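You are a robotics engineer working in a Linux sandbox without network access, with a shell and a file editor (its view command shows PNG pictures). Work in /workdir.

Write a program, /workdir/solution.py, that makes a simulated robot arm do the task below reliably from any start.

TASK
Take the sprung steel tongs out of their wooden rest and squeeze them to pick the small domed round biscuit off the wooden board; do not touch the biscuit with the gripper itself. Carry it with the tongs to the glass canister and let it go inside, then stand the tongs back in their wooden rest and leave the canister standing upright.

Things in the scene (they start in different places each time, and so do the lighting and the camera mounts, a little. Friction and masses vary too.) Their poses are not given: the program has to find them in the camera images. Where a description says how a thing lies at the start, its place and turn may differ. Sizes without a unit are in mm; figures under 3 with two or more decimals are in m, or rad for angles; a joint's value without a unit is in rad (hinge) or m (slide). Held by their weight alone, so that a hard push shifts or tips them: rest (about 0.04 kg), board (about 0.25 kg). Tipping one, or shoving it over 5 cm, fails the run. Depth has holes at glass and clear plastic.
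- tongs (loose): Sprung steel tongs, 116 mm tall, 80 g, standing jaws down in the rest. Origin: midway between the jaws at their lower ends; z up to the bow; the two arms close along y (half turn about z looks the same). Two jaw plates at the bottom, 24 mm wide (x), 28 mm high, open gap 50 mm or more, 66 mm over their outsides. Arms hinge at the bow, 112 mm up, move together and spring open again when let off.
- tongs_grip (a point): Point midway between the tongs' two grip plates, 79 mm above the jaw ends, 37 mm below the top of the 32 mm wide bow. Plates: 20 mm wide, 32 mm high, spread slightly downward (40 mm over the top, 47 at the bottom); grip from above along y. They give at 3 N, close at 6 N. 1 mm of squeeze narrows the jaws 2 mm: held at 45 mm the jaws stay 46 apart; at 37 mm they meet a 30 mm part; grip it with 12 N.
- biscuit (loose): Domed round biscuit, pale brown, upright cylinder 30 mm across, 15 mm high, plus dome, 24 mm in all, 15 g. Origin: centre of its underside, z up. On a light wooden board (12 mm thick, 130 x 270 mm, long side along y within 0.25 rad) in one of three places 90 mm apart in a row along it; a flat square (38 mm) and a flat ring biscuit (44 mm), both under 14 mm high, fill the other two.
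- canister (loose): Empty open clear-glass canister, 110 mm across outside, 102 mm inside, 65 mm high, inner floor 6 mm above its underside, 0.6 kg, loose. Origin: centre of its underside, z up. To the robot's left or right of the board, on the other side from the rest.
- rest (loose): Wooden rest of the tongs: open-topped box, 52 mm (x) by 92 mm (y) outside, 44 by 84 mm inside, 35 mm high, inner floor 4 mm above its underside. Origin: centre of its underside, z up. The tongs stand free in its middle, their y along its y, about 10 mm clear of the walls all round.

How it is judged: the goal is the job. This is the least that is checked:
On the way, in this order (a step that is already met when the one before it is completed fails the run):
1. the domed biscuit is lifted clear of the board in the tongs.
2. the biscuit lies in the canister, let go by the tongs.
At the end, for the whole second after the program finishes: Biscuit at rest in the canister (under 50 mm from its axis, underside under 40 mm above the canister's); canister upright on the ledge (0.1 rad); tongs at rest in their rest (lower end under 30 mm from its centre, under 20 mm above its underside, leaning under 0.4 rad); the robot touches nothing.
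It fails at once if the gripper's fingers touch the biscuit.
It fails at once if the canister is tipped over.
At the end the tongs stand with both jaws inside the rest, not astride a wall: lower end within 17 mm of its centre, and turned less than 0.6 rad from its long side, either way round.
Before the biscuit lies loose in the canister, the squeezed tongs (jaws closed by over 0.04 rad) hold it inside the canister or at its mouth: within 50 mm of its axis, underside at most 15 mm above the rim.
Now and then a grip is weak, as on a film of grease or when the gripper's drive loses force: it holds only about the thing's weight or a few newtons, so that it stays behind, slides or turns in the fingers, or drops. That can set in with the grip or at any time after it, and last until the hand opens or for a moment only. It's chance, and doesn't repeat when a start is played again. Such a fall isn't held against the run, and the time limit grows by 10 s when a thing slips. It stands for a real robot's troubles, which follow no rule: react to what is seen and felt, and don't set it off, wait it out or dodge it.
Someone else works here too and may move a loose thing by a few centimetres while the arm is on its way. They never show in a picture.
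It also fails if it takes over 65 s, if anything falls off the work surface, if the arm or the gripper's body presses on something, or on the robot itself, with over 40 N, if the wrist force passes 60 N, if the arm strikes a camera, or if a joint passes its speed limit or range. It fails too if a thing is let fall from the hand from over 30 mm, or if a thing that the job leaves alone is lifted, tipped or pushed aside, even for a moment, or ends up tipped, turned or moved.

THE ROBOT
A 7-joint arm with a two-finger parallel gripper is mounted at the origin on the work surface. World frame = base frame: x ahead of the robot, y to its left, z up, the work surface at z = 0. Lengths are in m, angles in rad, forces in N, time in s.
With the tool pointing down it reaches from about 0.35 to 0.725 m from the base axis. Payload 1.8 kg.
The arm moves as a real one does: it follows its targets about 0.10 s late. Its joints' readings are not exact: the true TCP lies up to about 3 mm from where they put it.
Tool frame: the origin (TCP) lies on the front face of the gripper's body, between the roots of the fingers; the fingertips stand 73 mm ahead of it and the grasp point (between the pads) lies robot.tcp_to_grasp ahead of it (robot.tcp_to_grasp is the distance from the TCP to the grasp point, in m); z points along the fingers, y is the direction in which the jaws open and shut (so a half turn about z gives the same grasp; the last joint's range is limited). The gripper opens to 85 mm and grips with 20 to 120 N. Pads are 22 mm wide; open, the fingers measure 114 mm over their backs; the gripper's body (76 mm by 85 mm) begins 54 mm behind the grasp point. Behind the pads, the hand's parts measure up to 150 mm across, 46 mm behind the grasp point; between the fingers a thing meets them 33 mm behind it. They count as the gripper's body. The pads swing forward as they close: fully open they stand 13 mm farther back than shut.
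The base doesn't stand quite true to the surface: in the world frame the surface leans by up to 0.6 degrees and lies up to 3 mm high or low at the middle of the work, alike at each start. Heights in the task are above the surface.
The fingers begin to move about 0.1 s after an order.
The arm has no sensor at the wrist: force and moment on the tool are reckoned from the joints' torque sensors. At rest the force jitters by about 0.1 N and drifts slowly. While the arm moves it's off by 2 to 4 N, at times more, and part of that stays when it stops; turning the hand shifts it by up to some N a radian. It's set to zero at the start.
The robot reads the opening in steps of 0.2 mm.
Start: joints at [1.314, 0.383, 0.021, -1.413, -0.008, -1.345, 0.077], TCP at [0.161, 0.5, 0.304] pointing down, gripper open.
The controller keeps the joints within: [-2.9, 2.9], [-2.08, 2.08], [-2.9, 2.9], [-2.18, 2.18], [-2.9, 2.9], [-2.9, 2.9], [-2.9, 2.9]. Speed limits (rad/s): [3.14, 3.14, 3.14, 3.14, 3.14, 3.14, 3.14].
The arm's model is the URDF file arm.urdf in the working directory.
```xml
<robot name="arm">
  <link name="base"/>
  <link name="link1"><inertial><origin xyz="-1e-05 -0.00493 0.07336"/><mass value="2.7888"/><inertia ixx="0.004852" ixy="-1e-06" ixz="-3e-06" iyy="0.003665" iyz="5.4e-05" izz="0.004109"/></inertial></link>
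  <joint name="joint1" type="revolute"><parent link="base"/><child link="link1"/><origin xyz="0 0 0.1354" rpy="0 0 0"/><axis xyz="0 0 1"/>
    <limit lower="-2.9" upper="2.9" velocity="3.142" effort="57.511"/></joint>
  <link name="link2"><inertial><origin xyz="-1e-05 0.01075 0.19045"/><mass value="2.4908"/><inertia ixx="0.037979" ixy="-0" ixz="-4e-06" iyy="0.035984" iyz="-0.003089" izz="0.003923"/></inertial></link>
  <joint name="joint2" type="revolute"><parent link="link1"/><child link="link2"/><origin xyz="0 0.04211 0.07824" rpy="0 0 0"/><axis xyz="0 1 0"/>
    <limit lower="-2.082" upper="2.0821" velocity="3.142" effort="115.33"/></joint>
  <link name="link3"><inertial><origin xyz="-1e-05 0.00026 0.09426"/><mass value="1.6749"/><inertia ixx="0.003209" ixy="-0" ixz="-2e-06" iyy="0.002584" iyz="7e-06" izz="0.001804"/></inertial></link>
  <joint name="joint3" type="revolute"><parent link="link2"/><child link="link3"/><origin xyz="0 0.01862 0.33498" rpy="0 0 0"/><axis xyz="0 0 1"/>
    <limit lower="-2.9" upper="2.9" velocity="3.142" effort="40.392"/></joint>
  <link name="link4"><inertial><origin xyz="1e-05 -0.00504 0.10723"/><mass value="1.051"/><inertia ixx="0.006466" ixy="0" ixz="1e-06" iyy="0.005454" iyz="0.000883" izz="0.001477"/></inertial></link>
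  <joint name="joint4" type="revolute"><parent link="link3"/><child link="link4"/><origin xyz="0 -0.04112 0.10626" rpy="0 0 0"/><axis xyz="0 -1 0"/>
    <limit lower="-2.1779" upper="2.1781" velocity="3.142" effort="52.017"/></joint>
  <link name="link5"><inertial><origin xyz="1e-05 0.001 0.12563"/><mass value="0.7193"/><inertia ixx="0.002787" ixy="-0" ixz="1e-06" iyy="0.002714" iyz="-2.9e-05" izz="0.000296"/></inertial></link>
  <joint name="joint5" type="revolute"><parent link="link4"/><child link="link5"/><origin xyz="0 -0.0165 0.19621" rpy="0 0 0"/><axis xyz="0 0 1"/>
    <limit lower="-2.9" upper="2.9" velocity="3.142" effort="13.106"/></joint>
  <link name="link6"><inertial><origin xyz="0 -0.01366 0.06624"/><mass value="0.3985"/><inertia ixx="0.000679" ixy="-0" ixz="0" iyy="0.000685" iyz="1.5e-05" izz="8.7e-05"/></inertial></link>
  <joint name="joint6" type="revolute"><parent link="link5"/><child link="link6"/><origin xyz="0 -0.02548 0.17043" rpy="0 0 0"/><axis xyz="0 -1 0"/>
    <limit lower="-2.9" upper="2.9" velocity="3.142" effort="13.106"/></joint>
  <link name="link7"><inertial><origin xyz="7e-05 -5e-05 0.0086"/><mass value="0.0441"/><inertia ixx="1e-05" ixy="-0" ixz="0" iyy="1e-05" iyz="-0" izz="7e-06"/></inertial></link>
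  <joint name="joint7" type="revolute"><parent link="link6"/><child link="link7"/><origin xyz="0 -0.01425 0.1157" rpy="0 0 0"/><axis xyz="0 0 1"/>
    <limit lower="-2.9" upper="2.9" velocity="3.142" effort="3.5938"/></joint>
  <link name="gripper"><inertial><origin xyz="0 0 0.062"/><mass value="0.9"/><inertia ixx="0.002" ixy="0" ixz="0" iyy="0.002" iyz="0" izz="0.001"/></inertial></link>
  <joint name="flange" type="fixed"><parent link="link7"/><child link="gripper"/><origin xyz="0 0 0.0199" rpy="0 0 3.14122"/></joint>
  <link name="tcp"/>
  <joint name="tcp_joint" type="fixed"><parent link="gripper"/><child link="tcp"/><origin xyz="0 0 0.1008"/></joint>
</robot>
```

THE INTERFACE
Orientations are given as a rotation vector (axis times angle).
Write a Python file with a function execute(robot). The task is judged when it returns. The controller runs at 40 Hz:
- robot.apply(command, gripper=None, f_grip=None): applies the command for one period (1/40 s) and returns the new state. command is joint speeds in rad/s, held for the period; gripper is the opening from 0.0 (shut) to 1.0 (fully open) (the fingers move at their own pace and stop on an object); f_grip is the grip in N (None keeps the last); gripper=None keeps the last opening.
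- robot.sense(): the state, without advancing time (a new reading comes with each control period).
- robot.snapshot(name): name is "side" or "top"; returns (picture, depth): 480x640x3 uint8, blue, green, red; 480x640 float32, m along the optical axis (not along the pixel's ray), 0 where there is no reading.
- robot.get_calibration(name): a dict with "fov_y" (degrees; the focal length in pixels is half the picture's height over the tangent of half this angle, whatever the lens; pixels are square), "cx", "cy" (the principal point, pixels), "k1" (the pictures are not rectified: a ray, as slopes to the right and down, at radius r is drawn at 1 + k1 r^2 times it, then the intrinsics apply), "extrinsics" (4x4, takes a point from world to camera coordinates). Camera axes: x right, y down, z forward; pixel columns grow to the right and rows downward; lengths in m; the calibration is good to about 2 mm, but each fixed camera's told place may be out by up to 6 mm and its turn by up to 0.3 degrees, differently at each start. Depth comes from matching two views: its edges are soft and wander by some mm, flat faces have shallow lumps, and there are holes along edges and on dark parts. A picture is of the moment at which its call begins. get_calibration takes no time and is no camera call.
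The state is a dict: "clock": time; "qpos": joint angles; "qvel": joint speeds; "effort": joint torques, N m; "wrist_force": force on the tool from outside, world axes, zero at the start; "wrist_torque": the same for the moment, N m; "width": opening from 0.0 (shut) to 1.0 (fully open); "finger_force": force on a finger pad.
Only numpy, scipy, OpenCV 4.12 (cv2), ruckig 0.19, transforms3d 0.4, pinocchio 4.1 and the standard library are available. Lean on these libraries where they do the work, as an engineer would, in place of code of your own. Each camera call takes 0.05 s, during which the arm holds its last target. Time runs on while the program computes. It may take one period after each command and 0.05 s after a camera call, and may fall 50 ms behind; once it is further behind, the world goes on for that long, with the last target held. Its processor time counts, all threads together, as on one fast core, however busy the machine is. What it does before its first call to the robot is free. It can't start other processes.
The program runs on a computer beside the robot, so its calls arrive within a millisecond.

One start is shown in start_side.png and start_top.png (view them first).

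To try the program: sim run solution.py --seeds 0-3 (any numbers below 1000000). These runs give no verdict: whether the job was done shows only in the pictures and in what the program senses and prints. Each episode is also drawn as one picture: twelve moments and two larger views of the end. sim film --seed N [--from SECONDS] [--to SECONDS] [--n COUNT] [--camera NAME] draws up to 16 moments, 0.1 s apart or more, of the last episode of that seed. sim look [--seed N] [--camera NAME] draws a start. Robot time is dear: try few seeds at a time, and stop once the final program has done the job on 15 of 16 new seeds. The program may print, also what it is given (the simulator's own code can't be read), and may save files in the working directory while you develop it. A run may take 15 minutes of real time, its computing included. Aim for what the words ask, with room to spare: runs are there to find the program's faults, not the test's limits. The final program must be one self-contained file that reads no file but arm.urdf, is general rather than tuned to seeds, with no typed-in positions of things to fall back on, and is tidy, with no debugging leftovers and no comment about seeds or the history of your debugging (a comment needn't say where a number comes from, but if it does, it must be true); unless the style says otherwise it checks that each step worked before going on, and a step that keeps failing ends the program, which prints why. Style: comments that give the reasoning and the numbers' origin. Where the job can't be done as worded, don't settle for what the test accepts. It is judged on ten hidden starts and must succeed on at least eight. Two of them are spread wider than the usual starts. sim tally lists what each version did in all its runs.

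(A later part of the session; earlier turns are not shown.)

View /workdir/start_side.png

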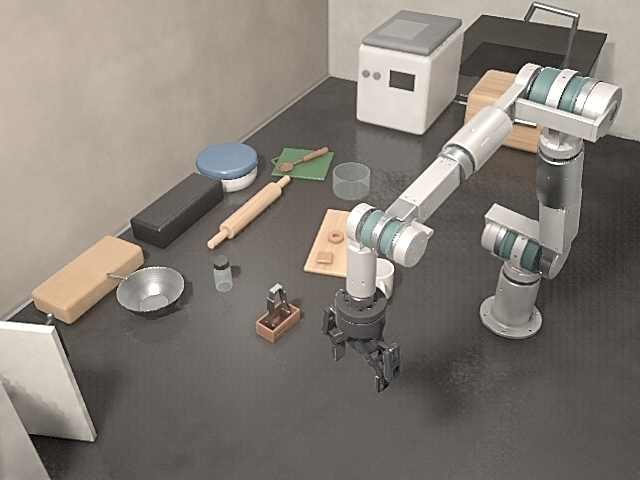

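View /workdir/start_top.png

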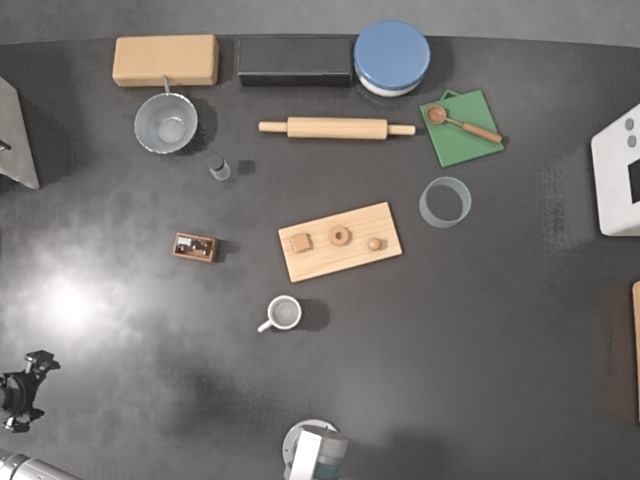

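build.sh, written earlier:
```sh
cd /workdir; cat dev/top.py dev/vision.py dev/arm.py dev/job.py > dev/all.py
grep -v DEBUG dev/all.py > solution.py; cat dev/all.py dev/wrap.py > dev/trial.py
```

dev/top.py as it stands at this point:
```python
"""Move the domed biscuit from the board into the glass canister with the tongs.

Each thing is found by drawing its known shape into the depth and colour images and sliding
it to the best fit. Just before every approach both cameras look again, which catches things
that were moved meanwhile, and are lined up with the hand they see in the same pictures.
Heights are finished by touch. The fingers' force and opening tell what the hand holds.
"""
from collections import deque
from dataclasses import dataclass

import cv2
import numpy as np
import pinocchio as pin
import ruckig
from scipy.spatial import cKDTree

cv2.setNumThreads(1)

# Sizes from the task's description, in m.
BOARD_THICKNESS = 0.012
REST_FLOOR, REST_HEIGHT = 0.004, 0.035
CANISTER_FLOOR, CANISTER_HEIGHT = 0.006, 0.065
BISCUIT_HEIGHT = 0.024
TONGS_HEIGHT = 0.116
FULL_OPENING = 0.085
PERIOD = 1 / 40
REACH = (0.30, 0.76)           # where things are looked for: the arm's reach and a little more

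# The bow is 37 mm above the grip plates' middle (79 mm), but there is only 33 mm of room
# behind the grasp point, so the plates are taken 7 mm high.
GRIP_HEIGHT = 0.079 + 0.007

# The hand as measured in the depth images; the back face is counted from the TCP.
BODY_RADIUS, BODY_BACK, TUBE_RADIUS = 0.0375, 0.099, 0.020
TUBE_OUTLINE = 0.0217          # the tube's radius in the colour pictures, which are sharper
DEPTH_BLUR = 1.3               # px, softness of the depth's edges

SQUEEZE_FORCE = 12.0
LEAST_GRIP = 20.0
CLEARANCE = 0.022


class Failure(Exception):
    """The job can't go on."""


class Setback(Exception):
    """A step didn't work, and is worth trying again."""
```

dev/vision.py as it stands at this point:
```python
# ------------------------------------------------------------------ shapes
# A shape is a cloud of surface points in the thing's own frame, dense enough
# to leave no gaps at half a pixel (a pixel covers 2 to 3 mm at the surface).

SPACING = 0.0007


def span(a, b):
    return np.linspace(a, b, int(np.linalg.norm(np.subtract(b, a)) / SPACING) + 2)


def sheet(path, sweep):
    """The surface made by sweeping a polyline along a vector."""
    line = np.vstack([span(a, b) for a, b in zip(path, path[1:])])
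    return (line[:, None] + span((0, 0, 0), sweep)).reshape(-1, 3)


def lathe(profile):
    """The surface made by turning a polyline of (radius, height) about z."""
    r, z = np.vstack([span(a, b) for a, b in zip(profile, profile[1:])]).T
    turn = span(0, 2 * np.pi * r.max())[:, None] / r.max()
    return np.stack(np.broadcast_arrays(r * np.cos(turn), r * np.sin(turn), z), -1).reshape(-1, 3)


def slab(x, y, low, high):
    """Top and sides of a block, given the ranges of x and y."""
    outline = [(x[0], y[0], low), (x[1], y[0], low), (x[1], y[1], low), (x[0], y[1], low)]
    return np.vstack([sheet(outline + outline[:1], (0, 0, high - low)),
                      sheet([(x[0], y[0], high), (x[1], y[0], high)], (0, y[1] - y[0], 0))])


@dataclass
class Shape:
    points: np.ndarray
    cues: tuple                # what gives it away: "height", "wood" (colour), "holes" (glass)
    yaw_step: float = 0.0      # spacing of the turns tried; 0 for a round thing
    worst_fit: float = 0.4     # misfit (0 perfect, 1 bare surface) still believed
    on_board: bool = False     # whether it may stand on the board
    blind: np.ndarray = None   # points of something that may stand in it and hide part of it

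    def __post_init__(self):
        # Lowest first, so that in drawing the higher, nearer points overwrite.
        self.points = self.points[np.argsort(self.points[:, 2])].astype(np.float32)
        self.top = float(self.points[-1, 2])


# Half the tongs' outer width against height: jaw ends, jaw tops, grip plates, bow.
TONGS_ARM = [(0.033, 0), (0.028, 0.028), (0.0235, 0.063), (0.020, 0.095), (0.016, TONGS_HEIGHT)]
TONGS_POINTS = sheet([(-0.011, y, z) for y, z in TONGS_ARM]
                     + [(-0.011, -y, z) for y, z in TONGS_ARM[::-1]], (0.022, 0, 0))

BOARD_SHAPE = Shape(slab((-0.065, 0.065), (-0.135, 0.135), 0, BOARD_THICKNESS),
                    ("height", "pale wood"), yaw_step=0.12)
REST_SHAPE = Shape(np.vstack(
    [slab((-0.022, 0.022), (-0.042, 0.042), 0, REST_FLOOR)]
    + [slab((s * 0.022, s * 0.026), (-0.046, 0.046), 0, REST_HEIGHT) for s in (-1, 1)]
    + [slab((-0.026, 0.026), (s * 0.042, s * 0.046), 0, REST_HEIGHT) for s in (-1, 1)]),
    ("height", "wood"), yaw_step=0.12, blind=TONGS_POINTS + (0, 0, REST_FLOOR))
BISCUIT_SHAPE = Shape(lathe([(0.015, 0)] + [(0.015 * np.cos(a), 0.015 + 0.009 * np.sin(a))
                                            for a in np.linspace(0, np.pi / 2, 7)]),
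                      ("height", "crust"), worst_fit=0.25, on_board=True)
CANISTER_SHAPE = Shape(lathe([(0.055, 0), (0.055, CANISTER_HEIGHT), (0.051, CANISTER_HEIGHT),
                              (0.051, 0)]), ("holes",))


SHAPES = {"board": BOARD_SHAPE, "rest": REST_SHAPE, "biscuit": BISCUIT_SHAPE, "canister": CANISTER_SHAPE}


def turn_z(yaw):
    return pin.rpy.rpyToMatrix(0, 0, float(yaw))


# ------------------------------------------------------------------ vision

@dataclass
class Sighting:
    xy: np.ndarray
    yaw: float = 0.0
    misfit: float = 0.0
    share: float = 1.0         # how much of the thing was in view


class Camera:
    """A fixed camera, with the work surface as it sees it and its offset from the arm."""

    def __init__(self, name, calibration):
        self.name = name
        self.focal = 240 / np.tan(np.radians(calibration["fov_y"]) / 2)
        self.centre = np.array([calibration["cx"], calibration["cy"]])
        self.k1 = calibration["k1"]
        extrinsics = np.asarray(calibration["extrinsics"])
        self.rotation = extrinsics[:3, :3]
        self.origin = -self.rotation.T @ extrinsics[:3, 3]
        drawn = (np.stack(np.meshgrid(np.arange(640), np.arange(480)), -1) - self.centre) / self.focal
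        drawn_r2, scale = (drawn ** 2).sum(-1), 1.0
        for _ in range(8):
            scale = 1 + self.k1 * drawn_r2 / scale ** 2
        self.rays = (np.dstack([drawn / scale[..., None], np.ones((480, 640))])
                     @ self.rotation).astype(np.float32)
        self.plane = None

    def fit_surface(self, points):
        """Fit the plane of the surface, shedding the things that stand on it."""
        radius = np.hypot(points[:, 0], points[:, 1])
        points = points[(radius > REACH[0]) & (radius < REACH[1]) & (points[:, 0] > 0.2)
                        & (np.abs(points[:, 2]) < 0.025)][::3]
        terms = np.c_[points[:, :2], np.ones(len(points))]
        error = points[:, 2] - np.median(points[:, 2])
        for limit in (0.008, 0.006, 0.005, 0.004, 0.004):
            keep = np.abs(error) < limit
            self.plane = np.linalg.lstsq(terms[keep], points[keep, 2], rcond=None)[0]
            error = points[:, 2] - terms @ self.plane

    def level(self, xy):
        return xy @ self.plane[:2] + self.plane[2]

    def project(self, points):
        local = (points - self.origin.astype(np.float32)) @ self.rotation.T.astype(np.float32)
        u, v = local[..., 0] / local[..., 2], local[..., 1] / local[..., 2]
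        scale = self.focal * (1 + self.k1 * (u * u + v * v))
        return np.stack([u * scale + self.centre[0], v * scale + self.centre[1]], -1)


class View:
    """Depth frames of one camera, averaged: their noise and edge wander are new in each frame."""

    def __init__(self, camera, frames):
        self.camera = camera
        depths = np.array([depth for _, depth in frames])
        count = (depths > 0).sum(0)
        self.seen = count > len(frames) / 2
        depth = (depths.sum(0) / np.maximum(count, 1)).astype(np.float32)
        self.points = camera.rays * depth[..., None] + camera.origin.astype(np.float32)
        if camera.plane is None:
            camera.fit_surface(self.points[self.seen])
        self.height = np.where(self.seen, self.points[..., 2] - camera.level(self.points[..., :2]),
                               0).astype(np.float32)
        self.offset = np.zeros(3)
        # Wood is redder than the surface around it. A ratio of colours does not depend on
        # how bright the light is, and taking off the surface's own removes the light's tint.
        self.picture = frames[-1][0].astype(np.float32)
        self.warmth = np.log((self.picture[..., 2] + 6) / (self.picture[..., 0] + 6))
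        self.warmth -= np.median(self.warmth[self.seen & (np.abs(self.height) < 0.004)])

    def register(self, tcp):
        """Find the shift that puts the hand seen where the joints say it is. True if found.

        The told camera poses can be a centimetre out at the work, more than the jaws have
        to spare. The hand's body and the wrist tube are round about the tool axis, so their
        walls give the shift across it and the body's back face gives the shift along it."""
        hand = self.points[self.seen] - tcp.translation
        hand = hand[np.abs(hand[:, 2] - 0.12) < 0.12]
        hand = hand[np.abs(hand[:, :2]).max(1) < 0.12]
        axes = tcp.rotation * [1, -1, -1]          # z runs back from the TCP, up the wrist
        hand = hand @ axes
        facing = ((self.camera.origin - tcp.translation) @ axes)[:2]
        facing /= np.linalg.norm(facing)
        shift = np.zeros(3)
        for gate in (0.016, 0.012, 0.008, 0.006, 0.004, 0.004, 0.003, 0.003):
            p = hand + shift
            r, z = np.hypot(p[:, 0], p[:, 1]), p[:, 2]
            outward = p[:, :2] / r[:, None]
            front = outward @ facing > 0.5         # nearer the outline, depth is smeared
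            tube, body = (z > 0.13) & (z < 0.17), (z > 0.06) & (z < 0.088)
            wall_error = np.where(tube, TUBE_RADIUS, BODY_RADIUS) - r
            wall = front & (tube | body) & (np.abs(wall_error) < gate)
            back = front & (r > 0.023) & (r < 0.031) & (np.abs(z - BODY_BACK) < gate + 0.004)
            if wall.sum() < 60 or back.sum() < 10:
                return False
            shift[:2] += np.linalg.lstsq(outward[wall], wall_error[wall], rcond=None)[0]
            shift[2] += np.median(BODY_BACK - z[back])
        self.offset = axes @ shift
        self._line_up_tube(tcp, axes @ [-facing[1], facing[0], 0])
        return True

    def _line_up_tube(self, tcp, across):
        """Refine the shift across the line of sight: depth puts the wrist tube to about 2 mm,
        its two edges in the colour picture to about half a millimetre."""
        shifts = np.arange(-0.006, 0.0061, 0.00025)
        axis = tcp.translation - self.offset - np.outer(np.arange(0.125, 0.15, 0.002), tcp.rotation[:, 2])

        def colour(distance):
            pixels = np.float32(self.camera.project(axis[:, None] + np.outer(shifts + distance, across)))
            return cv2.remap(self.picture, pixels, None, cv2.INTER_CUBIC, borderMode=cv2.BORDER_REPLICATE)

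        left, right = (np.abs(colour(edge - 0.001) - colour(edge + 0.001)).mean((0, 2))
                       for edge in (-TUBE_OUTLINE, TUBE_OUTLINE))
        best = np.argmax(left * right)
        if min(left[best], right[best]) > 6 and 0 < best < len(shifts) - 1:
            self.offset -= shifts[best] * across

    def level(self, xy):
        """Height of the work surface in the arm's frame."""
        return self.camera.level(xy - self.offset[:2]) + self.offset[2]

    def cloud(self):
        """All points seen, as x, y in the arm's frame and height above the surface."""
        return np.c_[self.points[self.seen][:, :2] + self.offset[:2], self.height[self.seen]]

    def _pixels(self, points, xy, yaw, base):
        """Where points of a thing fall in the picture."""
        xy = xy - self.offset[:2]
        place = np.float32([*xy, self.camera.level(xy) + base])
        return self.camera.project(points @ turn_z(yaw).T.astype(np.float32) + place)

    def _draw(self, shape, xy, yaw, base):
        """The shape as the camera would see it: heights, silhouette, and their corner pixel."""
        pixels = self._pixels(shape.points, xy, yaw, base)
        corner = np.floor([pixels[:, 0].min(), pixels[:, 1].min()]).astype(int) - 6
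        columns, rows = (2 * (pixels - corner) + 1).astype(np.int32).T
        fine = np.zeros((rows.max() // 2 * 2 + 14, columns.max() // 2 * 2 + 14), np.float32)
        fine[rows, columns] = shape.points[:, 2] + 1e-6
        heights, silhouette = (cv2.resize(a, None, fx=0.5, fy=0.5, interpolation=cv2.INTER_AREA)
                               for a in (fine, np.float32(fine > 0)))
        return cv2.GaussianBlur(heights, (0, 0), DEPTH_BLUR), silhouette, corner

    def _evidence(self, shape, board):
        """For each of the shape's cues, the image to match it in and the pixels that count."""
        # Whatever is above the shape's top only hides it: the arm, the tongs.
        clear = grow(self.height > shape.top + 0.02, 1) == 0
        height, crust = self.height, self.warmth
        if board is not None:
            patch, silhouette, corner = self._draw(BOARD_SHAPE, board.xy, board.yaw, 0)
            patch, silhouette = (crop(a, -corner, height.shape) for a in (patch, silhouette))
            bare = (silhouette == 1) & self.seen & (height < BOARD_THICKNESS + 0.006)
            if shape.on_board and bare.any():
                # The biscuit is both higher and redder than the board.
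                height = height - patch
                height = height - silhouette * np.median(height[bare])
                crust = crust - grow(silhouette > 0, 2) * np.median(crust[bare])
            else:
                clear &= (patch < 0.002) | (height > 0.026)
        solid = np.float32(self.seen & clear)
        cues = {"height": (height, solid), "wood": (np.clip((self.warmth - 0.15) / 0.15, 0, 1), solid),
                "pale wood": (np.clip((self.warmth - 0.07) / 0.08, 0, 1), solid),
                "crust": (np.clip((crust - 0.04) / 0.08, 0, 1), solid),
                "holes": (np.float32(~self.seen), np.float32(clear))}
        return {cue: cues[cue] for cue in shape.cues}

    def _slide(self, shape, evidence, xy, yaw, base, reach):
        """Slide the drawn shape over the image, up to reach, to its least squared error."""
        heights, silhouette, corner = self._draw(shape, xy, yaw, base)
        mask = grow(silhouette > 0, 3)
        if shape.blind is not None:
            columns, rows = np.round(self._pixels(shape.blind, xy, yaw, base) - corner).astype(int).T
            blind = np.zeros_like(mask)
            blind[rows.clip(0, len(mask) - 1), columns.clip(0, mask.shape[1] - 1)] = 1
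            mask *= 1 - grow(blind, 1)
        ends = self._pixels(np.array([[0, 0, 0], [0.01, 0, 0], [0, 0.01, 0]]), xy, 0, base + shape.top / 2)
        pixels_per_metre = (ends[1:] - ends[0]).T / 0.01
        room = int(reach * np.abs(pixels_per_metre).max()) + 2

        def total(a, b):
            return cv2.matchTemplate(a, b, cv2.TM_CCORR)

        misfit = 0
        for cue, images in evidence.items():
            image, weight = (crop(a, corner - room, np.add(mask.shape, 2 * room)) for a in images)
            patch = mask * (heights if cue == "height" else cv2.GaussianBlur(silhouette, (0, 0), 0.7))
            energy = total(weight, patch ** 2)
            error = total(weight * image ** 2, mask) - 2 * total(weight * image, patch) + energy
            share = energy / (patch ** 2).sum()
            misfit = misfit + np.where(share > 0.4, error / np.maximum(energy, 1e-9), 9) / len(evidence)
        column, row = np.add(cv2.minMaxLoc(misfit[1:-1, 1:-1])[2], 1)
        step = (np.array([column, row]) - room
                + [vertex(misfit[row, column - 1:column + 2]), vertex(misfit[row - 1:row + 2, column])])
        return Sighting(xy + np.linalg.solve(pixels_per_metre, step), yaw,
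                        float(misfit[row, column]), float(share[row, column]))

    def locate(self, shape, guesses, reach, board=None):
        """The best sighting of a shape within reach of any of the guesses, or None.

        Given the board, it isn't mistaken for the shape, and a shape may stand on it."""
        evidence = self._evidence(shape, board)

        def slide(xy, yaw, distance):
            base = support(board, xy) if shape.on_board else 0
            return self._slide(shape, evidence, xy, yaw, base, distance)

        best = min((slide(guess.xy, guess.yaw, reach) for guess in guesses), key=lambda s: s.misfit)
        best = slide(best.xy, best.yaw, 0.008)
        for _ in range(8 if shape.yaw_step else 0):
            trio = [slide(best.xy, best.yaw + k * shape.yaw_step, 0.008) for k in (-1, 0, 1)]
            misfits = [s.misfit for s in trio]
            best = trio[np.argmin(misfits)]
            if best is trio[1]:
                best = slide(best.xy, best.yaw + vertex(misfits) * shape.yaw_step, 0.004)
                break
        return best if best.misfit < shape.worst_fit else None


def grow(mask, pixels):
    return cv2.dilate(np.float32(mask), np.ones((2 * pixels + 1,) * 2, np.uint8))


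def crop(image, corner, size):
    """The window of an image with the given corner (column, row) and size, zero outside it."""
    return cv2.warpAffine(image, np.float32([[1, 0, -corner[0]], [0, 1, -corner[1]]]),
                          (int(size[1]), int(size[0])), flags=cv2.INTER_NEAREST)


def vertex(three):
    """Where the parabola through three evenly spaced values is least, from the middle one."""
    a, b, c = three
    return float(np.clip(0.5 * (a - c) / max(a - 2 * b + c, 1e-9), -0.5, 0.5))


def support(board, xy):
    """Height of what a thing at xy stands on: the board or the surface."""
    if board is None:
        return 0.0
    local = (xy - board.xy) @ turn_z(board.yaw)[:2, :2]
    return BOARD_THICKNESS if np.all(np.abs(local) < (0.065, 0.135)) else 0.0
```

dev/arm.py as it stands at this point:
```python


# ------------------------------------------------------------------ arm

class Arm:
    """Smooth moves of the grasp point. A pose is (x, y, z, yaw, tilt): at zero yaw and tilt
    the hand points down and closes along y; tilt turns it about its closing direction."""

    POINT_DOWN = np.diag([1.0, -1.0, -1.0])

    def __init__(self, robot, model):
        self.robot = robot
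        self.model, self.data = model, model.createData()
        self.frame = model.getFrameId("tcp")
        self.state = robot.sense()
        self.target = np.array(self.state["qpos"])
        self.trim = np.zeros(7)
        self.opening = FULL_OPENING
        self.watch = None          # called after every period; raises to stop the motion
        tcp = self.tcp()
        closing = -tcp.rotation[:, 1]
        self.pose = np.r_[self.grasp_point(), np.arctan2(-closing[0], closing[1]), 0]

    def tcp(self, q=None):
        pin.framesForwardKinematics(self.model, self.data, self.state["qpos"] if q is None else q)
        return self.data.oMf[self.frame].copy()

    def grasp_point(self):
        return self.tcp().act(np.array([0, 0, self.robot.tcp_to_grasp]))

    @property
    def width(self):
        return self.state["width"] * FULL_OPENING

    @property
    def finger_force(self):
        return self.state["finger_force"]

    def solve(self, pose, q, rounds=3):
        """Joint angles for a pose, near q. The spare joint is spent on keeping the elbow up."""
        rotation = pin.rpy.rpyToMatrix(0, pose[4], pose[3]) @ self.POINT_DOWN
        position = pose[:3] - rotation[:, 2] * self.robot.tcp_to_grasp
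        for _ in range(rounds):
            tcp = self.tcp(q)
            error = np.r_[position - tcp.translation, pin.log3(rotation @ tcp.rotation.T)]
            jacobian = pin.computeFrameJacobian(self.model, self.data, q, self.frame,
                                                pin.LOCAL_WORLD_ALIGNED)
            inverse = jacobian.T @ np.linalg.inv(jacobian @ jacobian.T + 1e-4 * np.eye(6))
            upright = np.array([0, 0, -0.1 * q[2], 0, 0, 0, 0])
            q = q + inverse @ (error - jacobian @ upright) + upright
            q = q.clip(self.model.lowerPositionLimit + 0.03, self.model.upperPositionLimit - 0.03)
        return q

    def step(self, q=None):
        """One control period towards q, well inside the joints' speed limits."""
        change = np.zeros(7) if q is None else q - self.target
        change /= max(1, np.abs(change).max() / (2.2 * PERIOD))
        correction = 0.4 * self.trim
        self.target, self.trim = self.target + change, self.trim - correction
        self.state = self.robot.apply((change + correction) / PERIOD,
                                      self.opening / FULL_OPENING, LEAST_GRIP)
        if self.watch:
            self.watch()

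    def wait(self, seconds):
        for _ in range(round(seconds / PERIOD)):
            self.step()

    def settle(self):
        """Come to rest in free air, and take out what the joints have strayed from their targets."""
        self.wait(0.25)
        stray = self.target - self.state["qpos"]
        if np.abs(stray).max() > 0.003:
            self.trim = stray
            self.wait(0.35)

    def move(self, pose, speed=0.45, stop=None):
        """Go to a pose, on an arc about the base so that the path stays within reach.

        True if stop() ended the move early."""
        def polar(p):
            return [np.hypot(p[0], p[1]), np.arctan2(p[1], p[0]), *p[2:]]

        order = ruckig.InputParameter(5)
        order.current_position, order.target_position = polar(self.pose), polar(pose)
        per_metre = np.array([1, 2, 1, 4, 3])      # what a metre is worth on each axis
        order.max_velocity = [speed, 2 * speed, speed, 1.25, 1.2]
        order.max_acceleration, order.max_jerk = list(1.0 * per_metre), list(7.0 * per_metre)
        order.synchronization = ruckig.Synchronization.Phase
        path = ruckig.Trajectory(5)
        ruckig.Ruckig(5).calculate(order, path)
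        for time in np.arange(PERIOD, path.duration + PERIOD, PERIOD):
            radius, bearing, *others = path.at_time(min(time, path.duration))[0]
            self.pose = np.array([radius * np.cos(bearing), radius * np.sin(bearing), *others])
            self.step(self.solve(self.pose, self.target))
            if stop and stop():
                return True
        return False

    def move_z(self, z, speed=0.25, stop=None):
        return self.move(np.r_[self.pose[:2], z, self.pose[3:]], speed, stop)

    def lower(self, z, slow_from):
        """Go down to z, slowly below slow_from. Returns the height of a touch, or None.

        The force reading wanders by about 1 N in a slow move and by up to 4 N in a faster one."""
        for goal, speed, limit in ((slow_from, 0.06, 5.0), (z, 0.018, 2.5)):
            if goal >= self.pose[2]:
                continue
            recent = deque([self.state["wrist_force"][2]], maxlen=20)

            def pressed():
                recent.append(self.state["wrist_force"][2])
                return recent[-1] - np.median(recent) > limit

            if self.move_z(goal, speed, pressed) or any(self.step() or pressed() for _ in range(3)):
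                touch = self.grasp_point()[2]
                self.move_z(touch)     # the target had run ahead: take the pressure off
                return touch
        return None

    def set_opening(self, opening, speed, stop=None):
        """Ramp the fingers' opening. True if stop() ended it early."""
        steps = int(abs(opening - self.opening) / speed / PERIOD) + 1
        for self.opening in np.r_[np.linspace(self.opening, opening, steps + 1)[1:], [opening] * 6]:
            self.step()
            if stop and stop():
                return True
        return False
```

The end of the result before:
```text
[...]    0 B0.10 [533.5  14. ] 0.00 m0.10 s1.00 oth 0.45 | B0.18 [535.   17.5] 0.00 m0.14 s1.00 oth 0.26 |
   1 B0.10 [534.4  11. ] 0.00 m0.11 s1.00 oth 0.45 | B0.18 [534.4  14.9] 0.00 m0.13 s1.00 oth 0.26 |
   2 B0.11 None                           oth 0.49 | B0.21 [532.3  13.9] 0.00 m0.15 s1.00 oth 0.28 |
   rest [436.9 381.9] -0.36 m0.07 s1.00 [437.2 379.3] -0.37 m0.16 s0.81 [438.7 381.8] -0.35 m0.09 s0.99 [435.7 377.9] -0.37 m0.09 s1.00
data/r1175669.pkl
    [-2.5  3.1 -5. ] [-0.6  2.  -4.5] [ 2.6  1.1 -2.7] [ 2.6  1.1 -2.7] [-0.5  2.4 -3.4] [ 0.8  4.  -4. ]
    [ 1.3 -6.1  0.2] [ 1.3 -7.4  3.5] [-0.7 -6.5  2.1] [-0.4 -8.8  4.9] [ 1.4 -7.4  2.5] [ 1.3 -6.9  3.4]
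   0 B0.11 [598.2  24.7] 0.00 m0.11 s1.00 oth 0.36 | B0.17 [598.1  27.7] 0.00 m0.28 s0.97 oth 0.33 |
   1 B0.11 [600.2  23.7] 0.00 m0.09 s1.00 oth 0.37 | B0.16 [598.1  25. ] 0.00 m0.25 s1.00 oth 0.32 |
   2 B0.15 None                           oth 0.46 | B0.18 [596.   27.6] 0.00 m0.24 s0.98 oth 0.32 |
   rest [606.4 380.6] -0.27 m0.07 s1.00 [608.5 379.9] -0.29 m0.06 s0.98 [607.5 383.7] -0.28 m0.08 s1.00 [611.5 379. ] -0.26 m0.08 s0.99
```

```bash
cd /workdir; python - <<'E'
s=open('dev/job.py').read()
a=s.index('class Job');
s=s[:a]+'''def polar(xy):
    return np.array([np.hypot(xy[0], xy[1]), np.arctan2(xy[1], xy[0])])


class Job:
    def __init__(self, robot, model):
        self.robot = robot
        self.arm = Arm(robot, model)
        self.lookout = self.arm.pose.copy()    # at the start the arm hides nothing from above
        self.cameras = [Camera(name, robot.get_calibration(name)) for name in ("top", "side")]
        self.views = []
        self.things = {}           # latest sighting of each thing, by name
        self.obstacles = None      # x, y, height of all that stands on the surface
        self.hold = None           # opening that holds the tongs open; None without the tongs
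        self.delivered = False
        self.weak_periods = 0

    def say(self, text):
        print(f"{self.arm.state['clock']:5.1f} s  {text}")

    # ---- seeing

    def look(self):
        self.arm.settle()
        views = [View(camera, [self.robot.snapshot(camera.name) for _ in range(3)])
                 for camera in self.cameras]
        for i, view in enumerate(views):
            if not view.register(self.arm.tcp()) and self.views:
                view.offset = self.views[i].offset
        self.views = views
        self.arm.step()

    def level(self, xy):
        return np.mean([view.level(xy) for view in self.views])

    def survey(self):
        """Find everything afresh, from above."""
        self.look()
        top = self.views[0]
        for name, yaws in (("board", [0]), ("rest", [-0.4, 0, 0.4]), ("canister", [0])):
            seen = top.locate(SHAPES[name], everywhere(yaws), 0.07, self.things.get("board"))
            if seen is None and name not in self.things:
                raise Setback(f"the {name} is nowhere to be seen")
            self.things[name] = seen or self.things[name]
        cloud = top.cloud()
        self.obstacles = cloud[(cloud[:, 2] > 0.007) & (cloud[:, 2] < 0.17)]
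        self.delivered = self.biscuit_in_canister()
        if not self.delivered:
            self.things["biscuit"] = top.locate(DOME_SHAPE, everywhere(), 0.07, self.things["board"])

    def biscuit_in_canister(self):
        """By colour, which unlike depth passes through glass. The biscuit covers about 130 px."""
        return self.views[0].warm_area(self.things["canister"].xy, 0.045, CANISTER_FLOOR + 0.012) > 40

    def find(self, name):
        """Find a thing again in the latest pictures, near where it was. None if it isn't there."""
        board = None if name == "board" else self.find("board") or self.things["board"]
        before = self.things[name]
        # From the side the three biscuits look much alike, so this one is only confirmed in
        # its place; if it has left that, it takes a new survey.
        reach = 0.012 if name == "biscuit" else 0.07
        found = [view.locate(SHAPES[name], [before], reach, board) for view in self.views]
        DEBUG(self, name, found)
        found = sorted((s for s in found if s), key=lambda s: s.misfit / s.share ** 2)
        if not found:
            return None
        found = [s for s in found if np.linalg.norm(s.xy - found[0].xy) < SAME_PLACE]
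        weights = [s.share ** 4 for s in found]        # a part-hidden thing fits poorly
        xy = np.average([s.xy for s in found], 0, weights)
        yaw = np.average([s.yaw for s in found], 0, weights)
        if np.linalg.norm(xy - before.xy) < SAME_PLACE and abs(yaw - before.yaw) < 0.15:
            # It hasn't moved, so the earlier, unhindered view from above still counts.
            xy, yaw = 0.6 * xy + 0.4 * before.xy, 0.3 * yaw + 0.7 * before.yaw
        elif name == "biscuit":
            return None
        self.things[name] = Sighting(xy, yaw)
        return self.things[name]

    def find_bow(self, xy, radius):
        """Where the bow of standing tongs is within a radius of xy, or None."""
        for view in self.views:
            cloud = view.cloud()
            bow = cloud[(np.abs(cloud[:, 2] - TONGS_HEIGHT) < 0.018)
                        & (np.linalg.norm(cloud[:, :2] - xy, axis=1) < radius)]
            if len(bow) >= 12:
                return np.median(bow[:, :2], 0)
        return None

    # ---- getting about

    def height_for(self, xy, jaw_height):
        """The grasp point's z that puts the jaw ends at a height above the surface."""
        return self.level(xy) + GRIP_HEIGHT + jaw_height

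    def travel(self, xy, yaw, jaw_height):
        """Bring the jaw ends to a height over xy, clearing what stands along the way."""
        arm = self.arm
        radius, bearing = np.linspace(polar(arm.pose), polar(xy), 40).T
        path = cKDTree(np.c_[radius * np.cos(bearing), radius * np.sin(bearing)])
        obstacles = self.obstacles[np.linalg.norm(self.obstacles[:, :2] - self.things["rest"].xy, axis=1) > 0.06]
        tops = [jaw_height - CLEARANCE, *obstacles[path.query(obstacles[:, :2])[0] < 0.06, 2]]
        # Glass leaves no points, and either of these may have been moved some centimetres.
        for name, top, room in (("canister", CANISTER_HEIGHT, 0.14), ("rest", REST_HEIGHT, 0.13)):
            if path.query(self.things[name].xy)[0] < room:
                tops.append(top)
        z = self.height_for(xy, max(tops) + CLEARANCE)
        if z > arm.pose[2] + 0.002:
            arm.move_z(z)
        arm.move([*xy, z, yaw, 0])
        arm.move_z(self.height_for(xy, jaw_height))

    def hover(self, name, jaw_height, yaw_for):
        """Stop over a thing, looking again until it is seen to be right under the hand."""
        thing = self.things[name]
        if thing is None:
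            raise Setback(f"the {name} is nowhere to be seen")
        self.travel(thing.xy, yaw_for(thing), jaw_height)
        for _ in range(4):
            self.look()
            thing = self.find(name)
            if thing is None:
                raise Setback(f"the {name} is not where it was")
            error = np.linalg.norm(thing.xy - self.arm.pose[:2])
            self.arm.move([*thing.xy, self.height_for(thing.xy, jaw_height), yaw_for(thing), 0])
            if error < SAME_PLACE:
                return thing
            self.say(f"the {name} is {error * 1000:.0f} mm from where it was")
        raise Setback(f"the {name} does not stay put")

    def touch_down(self, floor, early):
        """Lower the jaws on to a floor. Returns the z at which they were expected to land and
        the z at which they did; landing up to `early` too soon means the tongs have slid."""
        expected = self.height_for(self.arm.pose[:2], floor)
        touch = self.arm.lower(expected - 0.010, expected + 0.009)
        print("       touch", None if touch is None else round((touch - expected) * 1000, 1))  # DEBUG
        if touch is None or touch > expected + early:
            raise Setback("the jaws did not land where they should")
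        return expected, touch

    # ---- feeling

    def watch_tongs(self):
        """The tongs' spring presses on the fingers with 3 N for as long as they are held."""
        if self.arm.finger_force < 1.0:
            self.arm.watch = self.hold = None
            raise Setback("the tongs have left the hand")

    def watch_biscuit(self):
        """Keep up the squeeze; with nothing between the jaws it can't pass 6 N.

        The drive's least force is more than the biscuit needs, so the squeeze is set through
        the opening. That gives some 25 N per mm; the gain is low for the fingers' delay."""
        self.watch_tongs()
        arm = self.arm
        arm.opening += 4e-6 * (arm.finger_force - SQUEEZE_FORCE)
        self.weak_periods = self.weak_periods + 1 if arm.finger_force < 6.5 else 0
        if self.weak_periods > 12:
            arm.watch = self.watch_tongs
            raise Setback("the biscuit has left the tongs")

    # ---- the steps

    def grip_tongs(self):
        """Close on the grip plates until they give, and 2 mm more: the jaws stay 45 mm apart."""
        arm = self.arm
        arm.set_opening(0.052, 0.1)
        if not arm.set_opening(0.038, 0.015, lambda: arm.finger_force > 2.5):
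            raise Setback("the fingers found no tongs")
        self.say(f"tongs gripped at {arm.width * 1000:.1f} mm")
        hold = arm.width - 0.0015
        arm.set_opening(hold, 0.02)
        self.hold, arm.watch = hold, self.watch_tongs

    def let_go(self):
        """Open slowly while the tongs spring open, so that they stay standing."""
        self.arm.watch = self.hold = None
        self.arm.set_opening(max(self.arm.opening, 0.050), 0.025)
        self.arm.set_opening(FULL_OPENING, 0.15)

    def grip_afresh(self, z):
        """With the jaws standing on something, let go and grip again at the proper height."""
        self.let_go()
        self.arm.move_z(z, 0.06)
        self.grip_tongs()

    def take_tongs(self):
        arm = self.arm
        self.hover("rest", OVER_BOW, lambda rest: half_turn(rest.yaw))
        if self.find_bow(arm.pose[:2], 0.03) is None:
            raise Failure("the tongs are not in their rest")
        z = self.height_for(arm.pose[:2], REST_FLOOR)
        if arm.lower(z, z) is not None:
            raise Setback("the hand met something on its way down to the tongs")
        self.grip_tongs()
        arm.move_z(z + REST_HEIGHT + CLEARANCE, 0.12)

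    def biscuit_yaw(self, biscuit):
        """A turn of the tongs that keeps the jaws 12 mm off other things and, as far as that
        allows, lets the side camera see between them."""
        sight = biscuit.xy - self.cameras[1].origin[:2]
        preferred = np.arctan2(sight[1], sight[0])
        others = self.obstacles[self.obstacles[:, 2] > support(self.things["board"], biscuit.xy) + 0.008]
        turns = np.linspace(0, 2 * np.pi, 60)
        wall = self.things["canister"].xy + 0.055 * np.c_[np.cos(turns), np.sin(turns)]
        others = np.vstack([others[:, :2], wall]) - biscuit.xy
        others = others[np.linalg.norm(others, axis=1) > 0.026]

        def merit(turn):
            outside = np.abs(others @ turn_z(preferred + turn)[:2, :2]) - (0.012, 0.033)
            return min(np.linalg.norm(outside.clip(0), axis=1).min(), 0.012) - 0.002 * abs(turn)

        return half_turn(preferred + max(np.linspace(-1.5, 1.5, 21), key=merit))

    def squeeze(self):
        """Squeeze the tongs until the jaws meet something. True if they did."""
        arm = self.arm
        arm.set_opening(0.038, 0.02)
        return arm.set_opening(0.031, 0.003, lambda: arm.finger_force > 7.5)

    def pick_biscuit(self):
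        arm = self.arm
        biscuit = self.things["biscuit"]
        floor = support(self.things["board"], biscuit.xy) if biscuit else 0
        yaw = self.biscuit_yaw(biscuit) if biscuit else 0
        self.hover("biscuit", floor + BISCUIT_HEIGHT + 0.018, lambda _: yaw)
        # A jaw that landed on the biscuit would stop 15 mm early or more.
        expected, touch = self.touch_down(floor, early=0.012)
        if touch > expected + SLID:
            self.grip_afresh(expected)
        # The jaw ends swing about 3 mm downward as they close.
        arm.move_z(arm.pose[2] + 0.005)
        if not self.squeeze():
            arm.set_opening(self.hold, 0.025)
            self.grip_afresh(self.touch_down(floor, early=0.03)[0])
            raise Setback("the jaws got no hold on the biscuit")
        self.weak_periods, arm.watch = 0, self.watch_biscuit
        arm.wait(0.2)
        arm.move_z(arm.pose[2] + 0.035, 0.12)
        self.say(f"biscuit lifted, squeezed to {arm.width * 1000:.1f} mm with {arm.finger_force:.0f} N")

    def deliver(self):
        arm = self.arm
        self.hover("canister", CANISTER_HEIGHT + 0.014, lambda _: arm.pose[3])
        expected, touch = self.touch_down(CANISTER_FLOOR, early=0.035)
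        # The jaws stay on the floor while they open, so nothing can fall.
        arm.watch = None
        arm.set_opening(self.hold, 0.025)
        self.delivered = True
        if touch > expected + SLID or arm.finger_force < 1.0:
            self.grip_afresh(expected)
        arm.watch = self.watch_tongs
        arm.move_z(expected + CANISTER_HEIGHT + CLEARANCE, 0.15)
        self.say("biscuit let go in the canister")

    def put_back(self):
        arm = self.arm
        self.hover("rest", REST_HEIGHT + CLEARANCE, lambda rest: half_turn(rest.yaw))
        self.find("canister")
        if not self.biscuit_in_canister():
            raise Setback("the biscuit is not to be seen in the canister")
        # A jaw that landed on the rest's rim would stop 31 mm early.
        self.touch_down(REST_FLOOR, early=0.02)
        self.let_go()
        arm.move_z(self.height_for(arm.pose[:2], OVER_BOW + 0.02))
        self.look()
        rest = self.find("rest") or self.things["rest"]
        bow = self.find_bow(rest.xy, 0.04)
        print("       bow", None if bow is None else (bow - rest.xy) * 1000)  # DEBUG
        if bow is None or np.linalg.norm(bow - rest.xy) > 0.025:
            raise Setback("the tongs do not stand in their rest")

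    def withdraw(self):
        """After a setback, rise straight up and go where the arm is out of the cameras' way."""
        arm = self.arm
        arm.brake()
        if self.hold is None:
            self.let_go()
        else:
            arm.watch = self.watch_tongs
            arm.set_opening(self.hold, 0.025)
        arm.move_z(max(arm.pose[2], self.height_for(arm.pose[:2], OVER_BOW + 0.015)))
        self.travel(self.lookout[:2], arm.pose[3], OVER_BOW + 0.015)

    def run(self):
        for attempt in range(ATTEMPTS):
            try:
                if attempt and self.obstacles is not None:
                    self.withdraw()
                self.survey()
                if self.hold is None:
                    self.take_tongs()
                if not self.delivered:
                    self.pick_biscuit()
                    self.deliver()
                self.put_back()
                self.say("done: the biscuit is in the canister and the tongs stand in their rest")
                return
            except Setback as setback:
                reason = setback
                self.say(f"setback: {reason}")
        raise Failure(f"{ATTEMPTS} attempts failed; in the last, {reason}")


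def execute(robot):
    model = pin.buildModelFromUrdf("arm.urdf")
    try:
        Job(robot, model).run()
    except Failure as reason:
        print(f"Stopped: {reason}")
'''
open('dev/job.py','w').write(s)
s=open('dev/top.py').read()
s=s.replace("CLEARANCE = 0.022","""CLEARANCE = 0.022
SAME_PLACE = 0.012
SLID = 0.007
OVER_BOW = REST_FLOOR + TONGS_HEIGHT + 0.039 - GRIP_HEIGHT
ATTEMPTS = 5""")
open('dev/top.py','w').write(s)
s=open('dev/vision.py').read()
s=s.replace('''BISCUIT_SHAPE = Shape(lathe([(0.015, 0)] + [(0.015 * np.cos(a), 0.015 + 0.009 * np.sin(a))
                                            for a in np.linspace(0, np.pi / 2, 7)]),
                      ("height", "crust"), worst_fit=0.25, on_board=True)''','''BISCUIT_POINTS = lathe([(0.015, 0)] + [(0.015 * np.cos(a), 0.015 + 0.009 * np.sin(a))
                                       for a in np.linspace(0, np.pi / 2, 7)])
# Height alone tells the domed biscuit from the flat ones best; colour helps to place it.
DOME_SHAPE = Shape(BISCUIT_POINTS, ("height",), worst_fit=0.2, on_board=True)
BISCUIT_SHAPE = Shape(BISCUIT_POINTS, ("height", "crust"), on_board=True)''')
s=s.replace('''    def _pixels(''','''    def warm_area(self, xy, radius, height):
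        """How many pixels of a level disc have the colour of wood or biscuit."""
        turns = np.linspace(0, 2 * np.pi, 24)
        rim = self._pixels(radius * np.c_[np.cos(turns), np.sin(turns), 0 * turns], xy, 0, height)
        disc = cv2.fillConvexPoly(np.zeros(self.seen.shape, np.uint8), np.int32(rim.round()), 1)
        return np.count_nonzero(self.warmth[disc > 0] > 0.2)

    def _pixels(''')
open('dev/vision.py','w').write(s)
s=open('dev/arm.py').read()
s=s.replace("        self.trim = np.zeros(7)\n","        self.trim = np.zeros(7)\n        self.change = np.zeros(7)\n")
s=s.replace("        correction = 0.4 * self.trim\n","        self.change, correction = change, 0.4 * self.trim\n")
s=s.replace("    def settle(","""    def brake(self):
        \"\"\"Ease out of a move that was broken off.\"\"\"
        for _ in range(8):
            self.step(self.target + 0.65 * self.change)
        self.pose[:3] = self.grasp_point(self.target)

    def settle(""")
s=s.replace("def grasp_point(self):\n        return self.tcp().act","def grasp_point(self, q=None):\n        return self.tcp(q).act")
s=s.replace('''        def polar(p):
            return [np.hypot(p[0], p[1]), np.arctan2(p[1], p[0]), *p[2:]]

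''','').replace("polar(self.pose), polar(pose)","([*polar(p), *p[2:]] for p in (self.pose, pose))")
s=s.replace("class Arm:",'''def polar(xy):
    return np.array([np.hypot(xy[0], xy[1]), np.arctan2(xy[1], xy[0])])


class Arm:''')
open('dev/arm.py','w').write(s)
s=open('dev/job.py').read()
s=s.replace('''def polar(xy):
    return np.array([np.hypot(xy[0], xy[1]), np.arctan2(xy[1], xy[0])])


''','')
open('dev/job.py','w').write(s)
E
sh dev/build.sh; sim run dev/trial.py --seeds 7,8,12-17 | grep -v drawn | sed 's/(forces smoothed.*limit)//'
```

```text
seed 7: ran (32.88 s, 2.28 s of it while the program computed)
  peaks : {'wrist_N': 6.16, 'joint_speed': 0.58}
  printed:
           rest ['[ 540.  -352.9] y0.06 m0.24 s0.40', '[ 520.7 -351.8] y-0.14 m0.12 s0.98'] lvl [2.1, 0.2]
      8.9 s  tongs gripped at 45.5 mm
           biscuit [None, '[473.1 163.6] y0.00 m0.08 s1.00'] lvl [2.1, 2.2]
           touch -0.5
     16.7 s  biscuit lifted, squeezed to 36.1 mm with 14 N
           canister ['[508.5 401.9] y0.00 m0.16 s0.71', '[507.7 400.5] y0.00 m0.10 s0.85'] lvl [2.7, 1.9]
           touch 0.5
     23.1 s  biscuit let go in the canister
           rest ['[ 541.6 -354.7] y0.10 m0.30 s0.40', '[ 520.9 -351.1] y-0.16 m0.12 s0.98'] lvl [2.7, 1.0]
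           canister ['[508.6 402. ] y0.00 m0.13 s1.00', '[504.8 399.4] y0.00 m0.06 s1.00'] lvl [2.7, 1.0]
           touch -0.6
           rest ['[ 531.  -355.1] y-0.13 m0.16 s0.41', '[ 520.2 -353.5] y-0.16 m0.11 s0.97'] lvl [2.7, -0.8]
           bow [ 8.88707531 14.79288571]
     31.3 s  done: the biscuit is in the canister and the tongs stand in their rest
    log 1130594
seed 8: ran (34.35 s, 2.3 s of it while the program computed)
  peaks : {'wrist_N': 5.44, 'joint_speed': 0.29}; upsets: ['canister was moved 16 mm at 17.3 s']
  printed:
           rest ['[580.5 370. ] y0.24 m0.05 s1.00', '[579.  371.9] y0.24 m0.08 s1.00'] lvl [0.7, 4.8]
      7.0 s  tongs gripped at 45.5 mm
           biscuit [None, '[591.9  62.9] y0.00 m0.10 s1.00'] lvl [1.5, 1.3]
           touch 1.6
     15.8 s  biscuit lifted, squeezed to 36.1 mm with 14 N
           canister ['[ 451.6 -312.4] y0.00 m0.21 s0.60', '[ 449.1 -309.9] y0.00 m0.09 s0.95'] lvl [1.5, 0.9]
     19.2 s  the canister is 18 mm from where it was
           canister ['[ 451.2 -312.1] y0.00 m0.23 s0.43', '[ 451.6 -310.7] y0.00 m0.09 s0.90'] lvl [1.5, 2.4]
           touch 1.3
     24.1 s  biscuit let go in the canister
           rest ['[579.9 370.2] y0.23 m0.04 s0.97', '[578.8 371.8] y0.24 m0.08 s1.00'] lvl [0.5, 5.3]
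           canister ['[ 451.  -311.4] y0.00 m0.17 s1.00', '[ 452.8 -312.7] y0.00 m0.09 s0.44'] lvl [0.5, 5.3]
           touch 0.4
           rest ['[580.6 370. ] y0.24 m0.06 s0.99', '[579.4 371.2] y0.23 m0.09 s0.99'] lvl [0.6, 4.0]
           bow [-2.15492027  0.80835655]
     32.8 s  done: the biscuit is in the canister and the tongs stand in their rest
    log 1150490
seed 12: ran (32.37 s, 2.04 s of it while the program computed)
  peaks : {'wrist_N': 6.45, 'joint_speed': 0.57}
  printed:
           rest ['[ 427.7 -382.8] y-0.26 m0.12 s0.78', '[ 431.9 -377.3] y-0.21 m0.11 s1.00'] lvl [1.4, 3.0]
      8.8 s  tongs gripped at 45.5 mm
           biscuit [None, '[470.9  87.9] y0.00 m0.15 s0.99'] lvl [2.7, 3.2]
           touch -1.0
     16.8 s  biscuit lifted, squeezed to 36.1 mm with 13 N
           canister ['[564.2 370.3] y0.00 m0.19 s0.69', '[560.9 369.1] y0.00 m0.07 s0.85'] lvl [0.8, 1.1]
           touch 1.8
     23.2 s  biscuit let go in the canister
           rest ['[ 430.9 -384.1] y-0.27 m0.12 s0.75', '[ 431. -377.] y-0.23 m0.12 s1.00'] lvl [0.8, 1.2]
           canister ['[564.4 370.1] y0.00 m0.15 s1.00', '[559.8 372.4] y0.00 m0.05 s1.00'] lvl [0.8, 1.2]
           touch 1.3
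           rest ['[ 432.  -384.2] y-0.26 m0.13 s0.77', '[ 430.4 -378.9] y-0.21 m0.10 s1.00'] lvl [0.8, 2.9]
           bow [3.56991926 6.92342226]
     30.8 s  done: the biscuit is in the canister and the tongs stand in their rest
    log 1145122
seed 13: ran (33.89 s, 2.37 s of it while the program computed)
  peaks : {'wrist_N': 6.15, 'joint_speed': 0.63}; upsets: ['canister was moved 32 mm at 2.8 s']
  printed:
           rest ['[ 434.7 -339.7] y-0.19 m0.12 s0.65', '[ 430.6 -337.1] y-0.18 m0.09 s0.97'] lvl [2.6, 1.7]
      8.9 s  tongs gripped at 45.5 mm
           biscuit [None, '[465.2 -17.6] y0.00 m0.13 s1.00'] lvl [4.9, 0.3]
           touch -0.2
     16.3 s  biscuit lifted, squeezed to 36.1 mm with 14 N
           canister ['[557.  272.7] y0.00 m0.19 s0.78', '[555.4 269. ] y0.00 m0.09 s0.88'] lvl [1.7, -0.0]
     20.0 s  the canister is 35 mm from where it was
           canister ['[556.1 272.2] y0.00 m0.17 s0.72', '[553.6 269.9] y0.00 m0.10 s0.87'] lvl [2.7, 1.0]
           touch 1.8
     24.8 s  biscuit let go in the canister
           rest ['[ 433.4 -342.7] y-0.20 m0.07 s0.62', '[ 431.6 -336.4] y-0.20 m0.08 s0.99'] lvl [2.7, 1.4]
           canister ['[556.3 272.6] y0.00 m0.16 s1.00', '[553.2 273.9] y0.00 m0.06 s1.00'] lvl [2.7, 1.4]
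           touch 0.4
           rest ['[ 433.6 -341.9] y-0.20 m0.09 s0.67', '[ 430.3 -336. ] y-0.19 m0.10 s1.00'] lvl [2.7, 0.0]
           bow [2.55785954 8.43488378]
     32.3 s  done: the biscuit is in the canister and the tongs stand in their rest
    log 1164000
seed 14: ran (32.27 s, 2.14 s of it while the program computed)
  peaks : {'wrist_N': 6.98, 'joint_speed': 0.68}
  printed:
           rest ['[ 551.1 -329.3] y0.37 m0.20 s0.41', '[ 542.3 -326.5] y0.29 m0.21 s0.97'] lvl [1.6, 2.3]
      9.7 s  tongs gripped at 45.5 mm
           biscuit [None, '[635.9  50.4] y0.00 m0.24 s0.99'] lvl [2.8, 0.5]
           touch 0.5
     17.2 s  biscuit lifted, squeezed to 36.1 mm with 14 N
           canister ['[454.4 196. ] y0.00 m0.27 s0.61', '[455.4 191.7] y0.00 m0.10 s0.87'] lvl [2.3, -0.1]
           touch 2.8
     23.4 s  biscuit let go in the canister
           rest ['[ 550.2 -327.9] y0.30 m0.20 s0.41', '[ 541.6 -327.7] y0.30 m0.19 s0.97'] lvl [2.3, 3.7]
           canister ['[454.7 195.9] y0.00 m0.18 s1.00', '[452.2 192.4] y0.00 m0.05 s1.00'] lvl [2.3, 3.7]
           touch -1.1
           rest ['[ 550.1 -332.3] y0.38 m0.13 s0.44', '[ 544.6 -327.2] y0.28 m0.20 s0.95'] lvl [2.3, 1.5]
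           bow [-7.86676478 17.88729509]
     30.7 s  done: the biscuit is in the canister and the tongs stand in their rest
    log 1160753
seed 15: ran (31.27 s, 2.17 s of it while the program computed)
  peaks : {'wrist_N': 6.95, 'joint_speed': 0.33}
  printed:
           rest ['[476.3 298.9] y-0.38 m0.15 s0.78', '[473.4 300.8] y-0.35 m0.07 s1.00'] lvl [2.8, -0.2]
      7.4 s  tongs gripped at 45.5 mm
           biscuit [None, '[ 429.7 -115. ] y0.00 m0.18 s1.00'] lvl [2.8, 0.9]
           touch -0.5
     15.4 s  biscuit lifted, squeezed to 36.1 mm with 13 N
           canister ['[ 464.5 -424.9] y0.00 m0.13 s0.53', '[ 461.5 -432.1] y0.00 m0.10 s0.94'] lvl [2.8, 4.8]
           touch -1.1
     22.1 s  biscuit let go in the canister
           rest ['[476.  299.8] y-0.39 m0.12 s0.77', '[472.9 299.9] y-0.36 m0.06 s0.99'] lvl [3.6, -0.5]
           canister ['[ 463.7 -423.7] y0.00 m0.10 s1.00', '[ 461.5 -425. ] y0.00 m0.04 s1.00'] lvl [3.6, -0.5]
           touch -0.5
           rest ['[476.7 300. ] y-0.38 m0.17 s0.81', '[473.5 300.9] y-0.36 m0.07 s1.00'] lvl [2.6, -0.2]
           bow [ 5.2293864  -6.20504248]
     29.7 s  done: the biscuit is in the canister and the tongs stand in their rest
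    log 1160098
seed 16: ran (33.55 s, 2.45 s of it while the program computed)
  peaks : {'wrist_N': 8.9, 'joint_speed': 0.67}; upsets: ['canister was moved 20 mm at 2.4 s']
  printed:
           rest [None, '[ 400.5 -195.7] y-0.12 m0.13 s0.99'] lvl [4.3, 3.4]
      8.7 s  tongs gripped at 45.2 mm
           biscuit [None, '[655.3 108.3] y0.00 m0.18 s1.00'] lvl [2.8, 2.3]
           touch 2.1
     15.9 s  biscuit lifted, squeezed to 36.1 mm with 14 N
           canister ['[400.  382.6] y0.00 m0.15 s0.70', '[401.6 380.4] y0.00 m0.08 s0.84'] lvl [3.8, 4.3]
     19.3 s  the canister is 21 mm from where it was
           canister ['[401.3 381.5] y0.00 m0.21 s0.63', '[401.7 380.7] y0.00 m0.09 s0.86'] lvl [4.2, 2.3]
           touch 3.5
     24.0 s  biscuit let go in the canister
           rest [None, '[ 400.7 -195.7] y-0.13 m0.13 s1.00'] lvl [4.2, 4.1]
           canister ['[401.1 381.9] y0.00 m0.14 s1.00', '[399.  379.7] y0.00 m0.05 s1.00'] lvl [4.2, 4.1]
           touch -0.5
           rest [None, '[ 400.7 -197.3] y-0.14 m0.11 s1.00'] lvl [4.2, 2.8]
           bow [ 2.84627519 -7.53912149]
     31.9 s  done: the biscuit is in the canister and the tongs stand in their rest
    log 1148423
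seed 17: ran (31.92 s, 2.3 s of it while the program computed)
  peaks : {'wrist_N': 6.9, 'joint_speed': 0.42}
  printed:
           rest ['[569.9 271.2] y-0.13 m0.09 s0.92', '[568.5 270.1] y-0.08 m0.06 s1.00'] lvl [0.9, 3.2]
      8.6 s  tongs gripped at 45.5 mm
           biscuit [None, '[424.6  12.1] y0.00 m0.07 s1.00'] lvl [3.5, 3.9]
           touch -2.1
     16.2 s  biscuit lifted, squeezed to 36.1 mm with 14 N
           canister ['[ 554.7 -407.4] y0.00 m0.11 s0.55', '[ 552.9 -410.2] y0.00 m0.08 s0.93'] lvl [3.5, -2.5]
           touch 2.0
     22.9 s  biscuit let go in the canister
           rest ['[570.4 270.2] y-0.14 m0.09 s0.94', '[568.  268.7] y-0.09 m0.07 s1.00'] lvl [1.8, 4.3]
           canister ['[ 554.4 -409.5] y0.00 m0.10 s1.00', '[ 555.6 -410.9] y0.00 m0.05 s1.00'] lvl [1.8, 4.3]
           touch -1.4
           rest ['[570.  271.3] y-0.12 m0.10 s0.94', '[567.9 269.2] y-0.07 m0.06 s0.99'] lvl [1.4, 1.6]
           bow [-2.36218521 -8.37092492]
     30.4 s  done: the biscuit is in the canister and the tongs stand in their rest
    log 1151644
8 run
```

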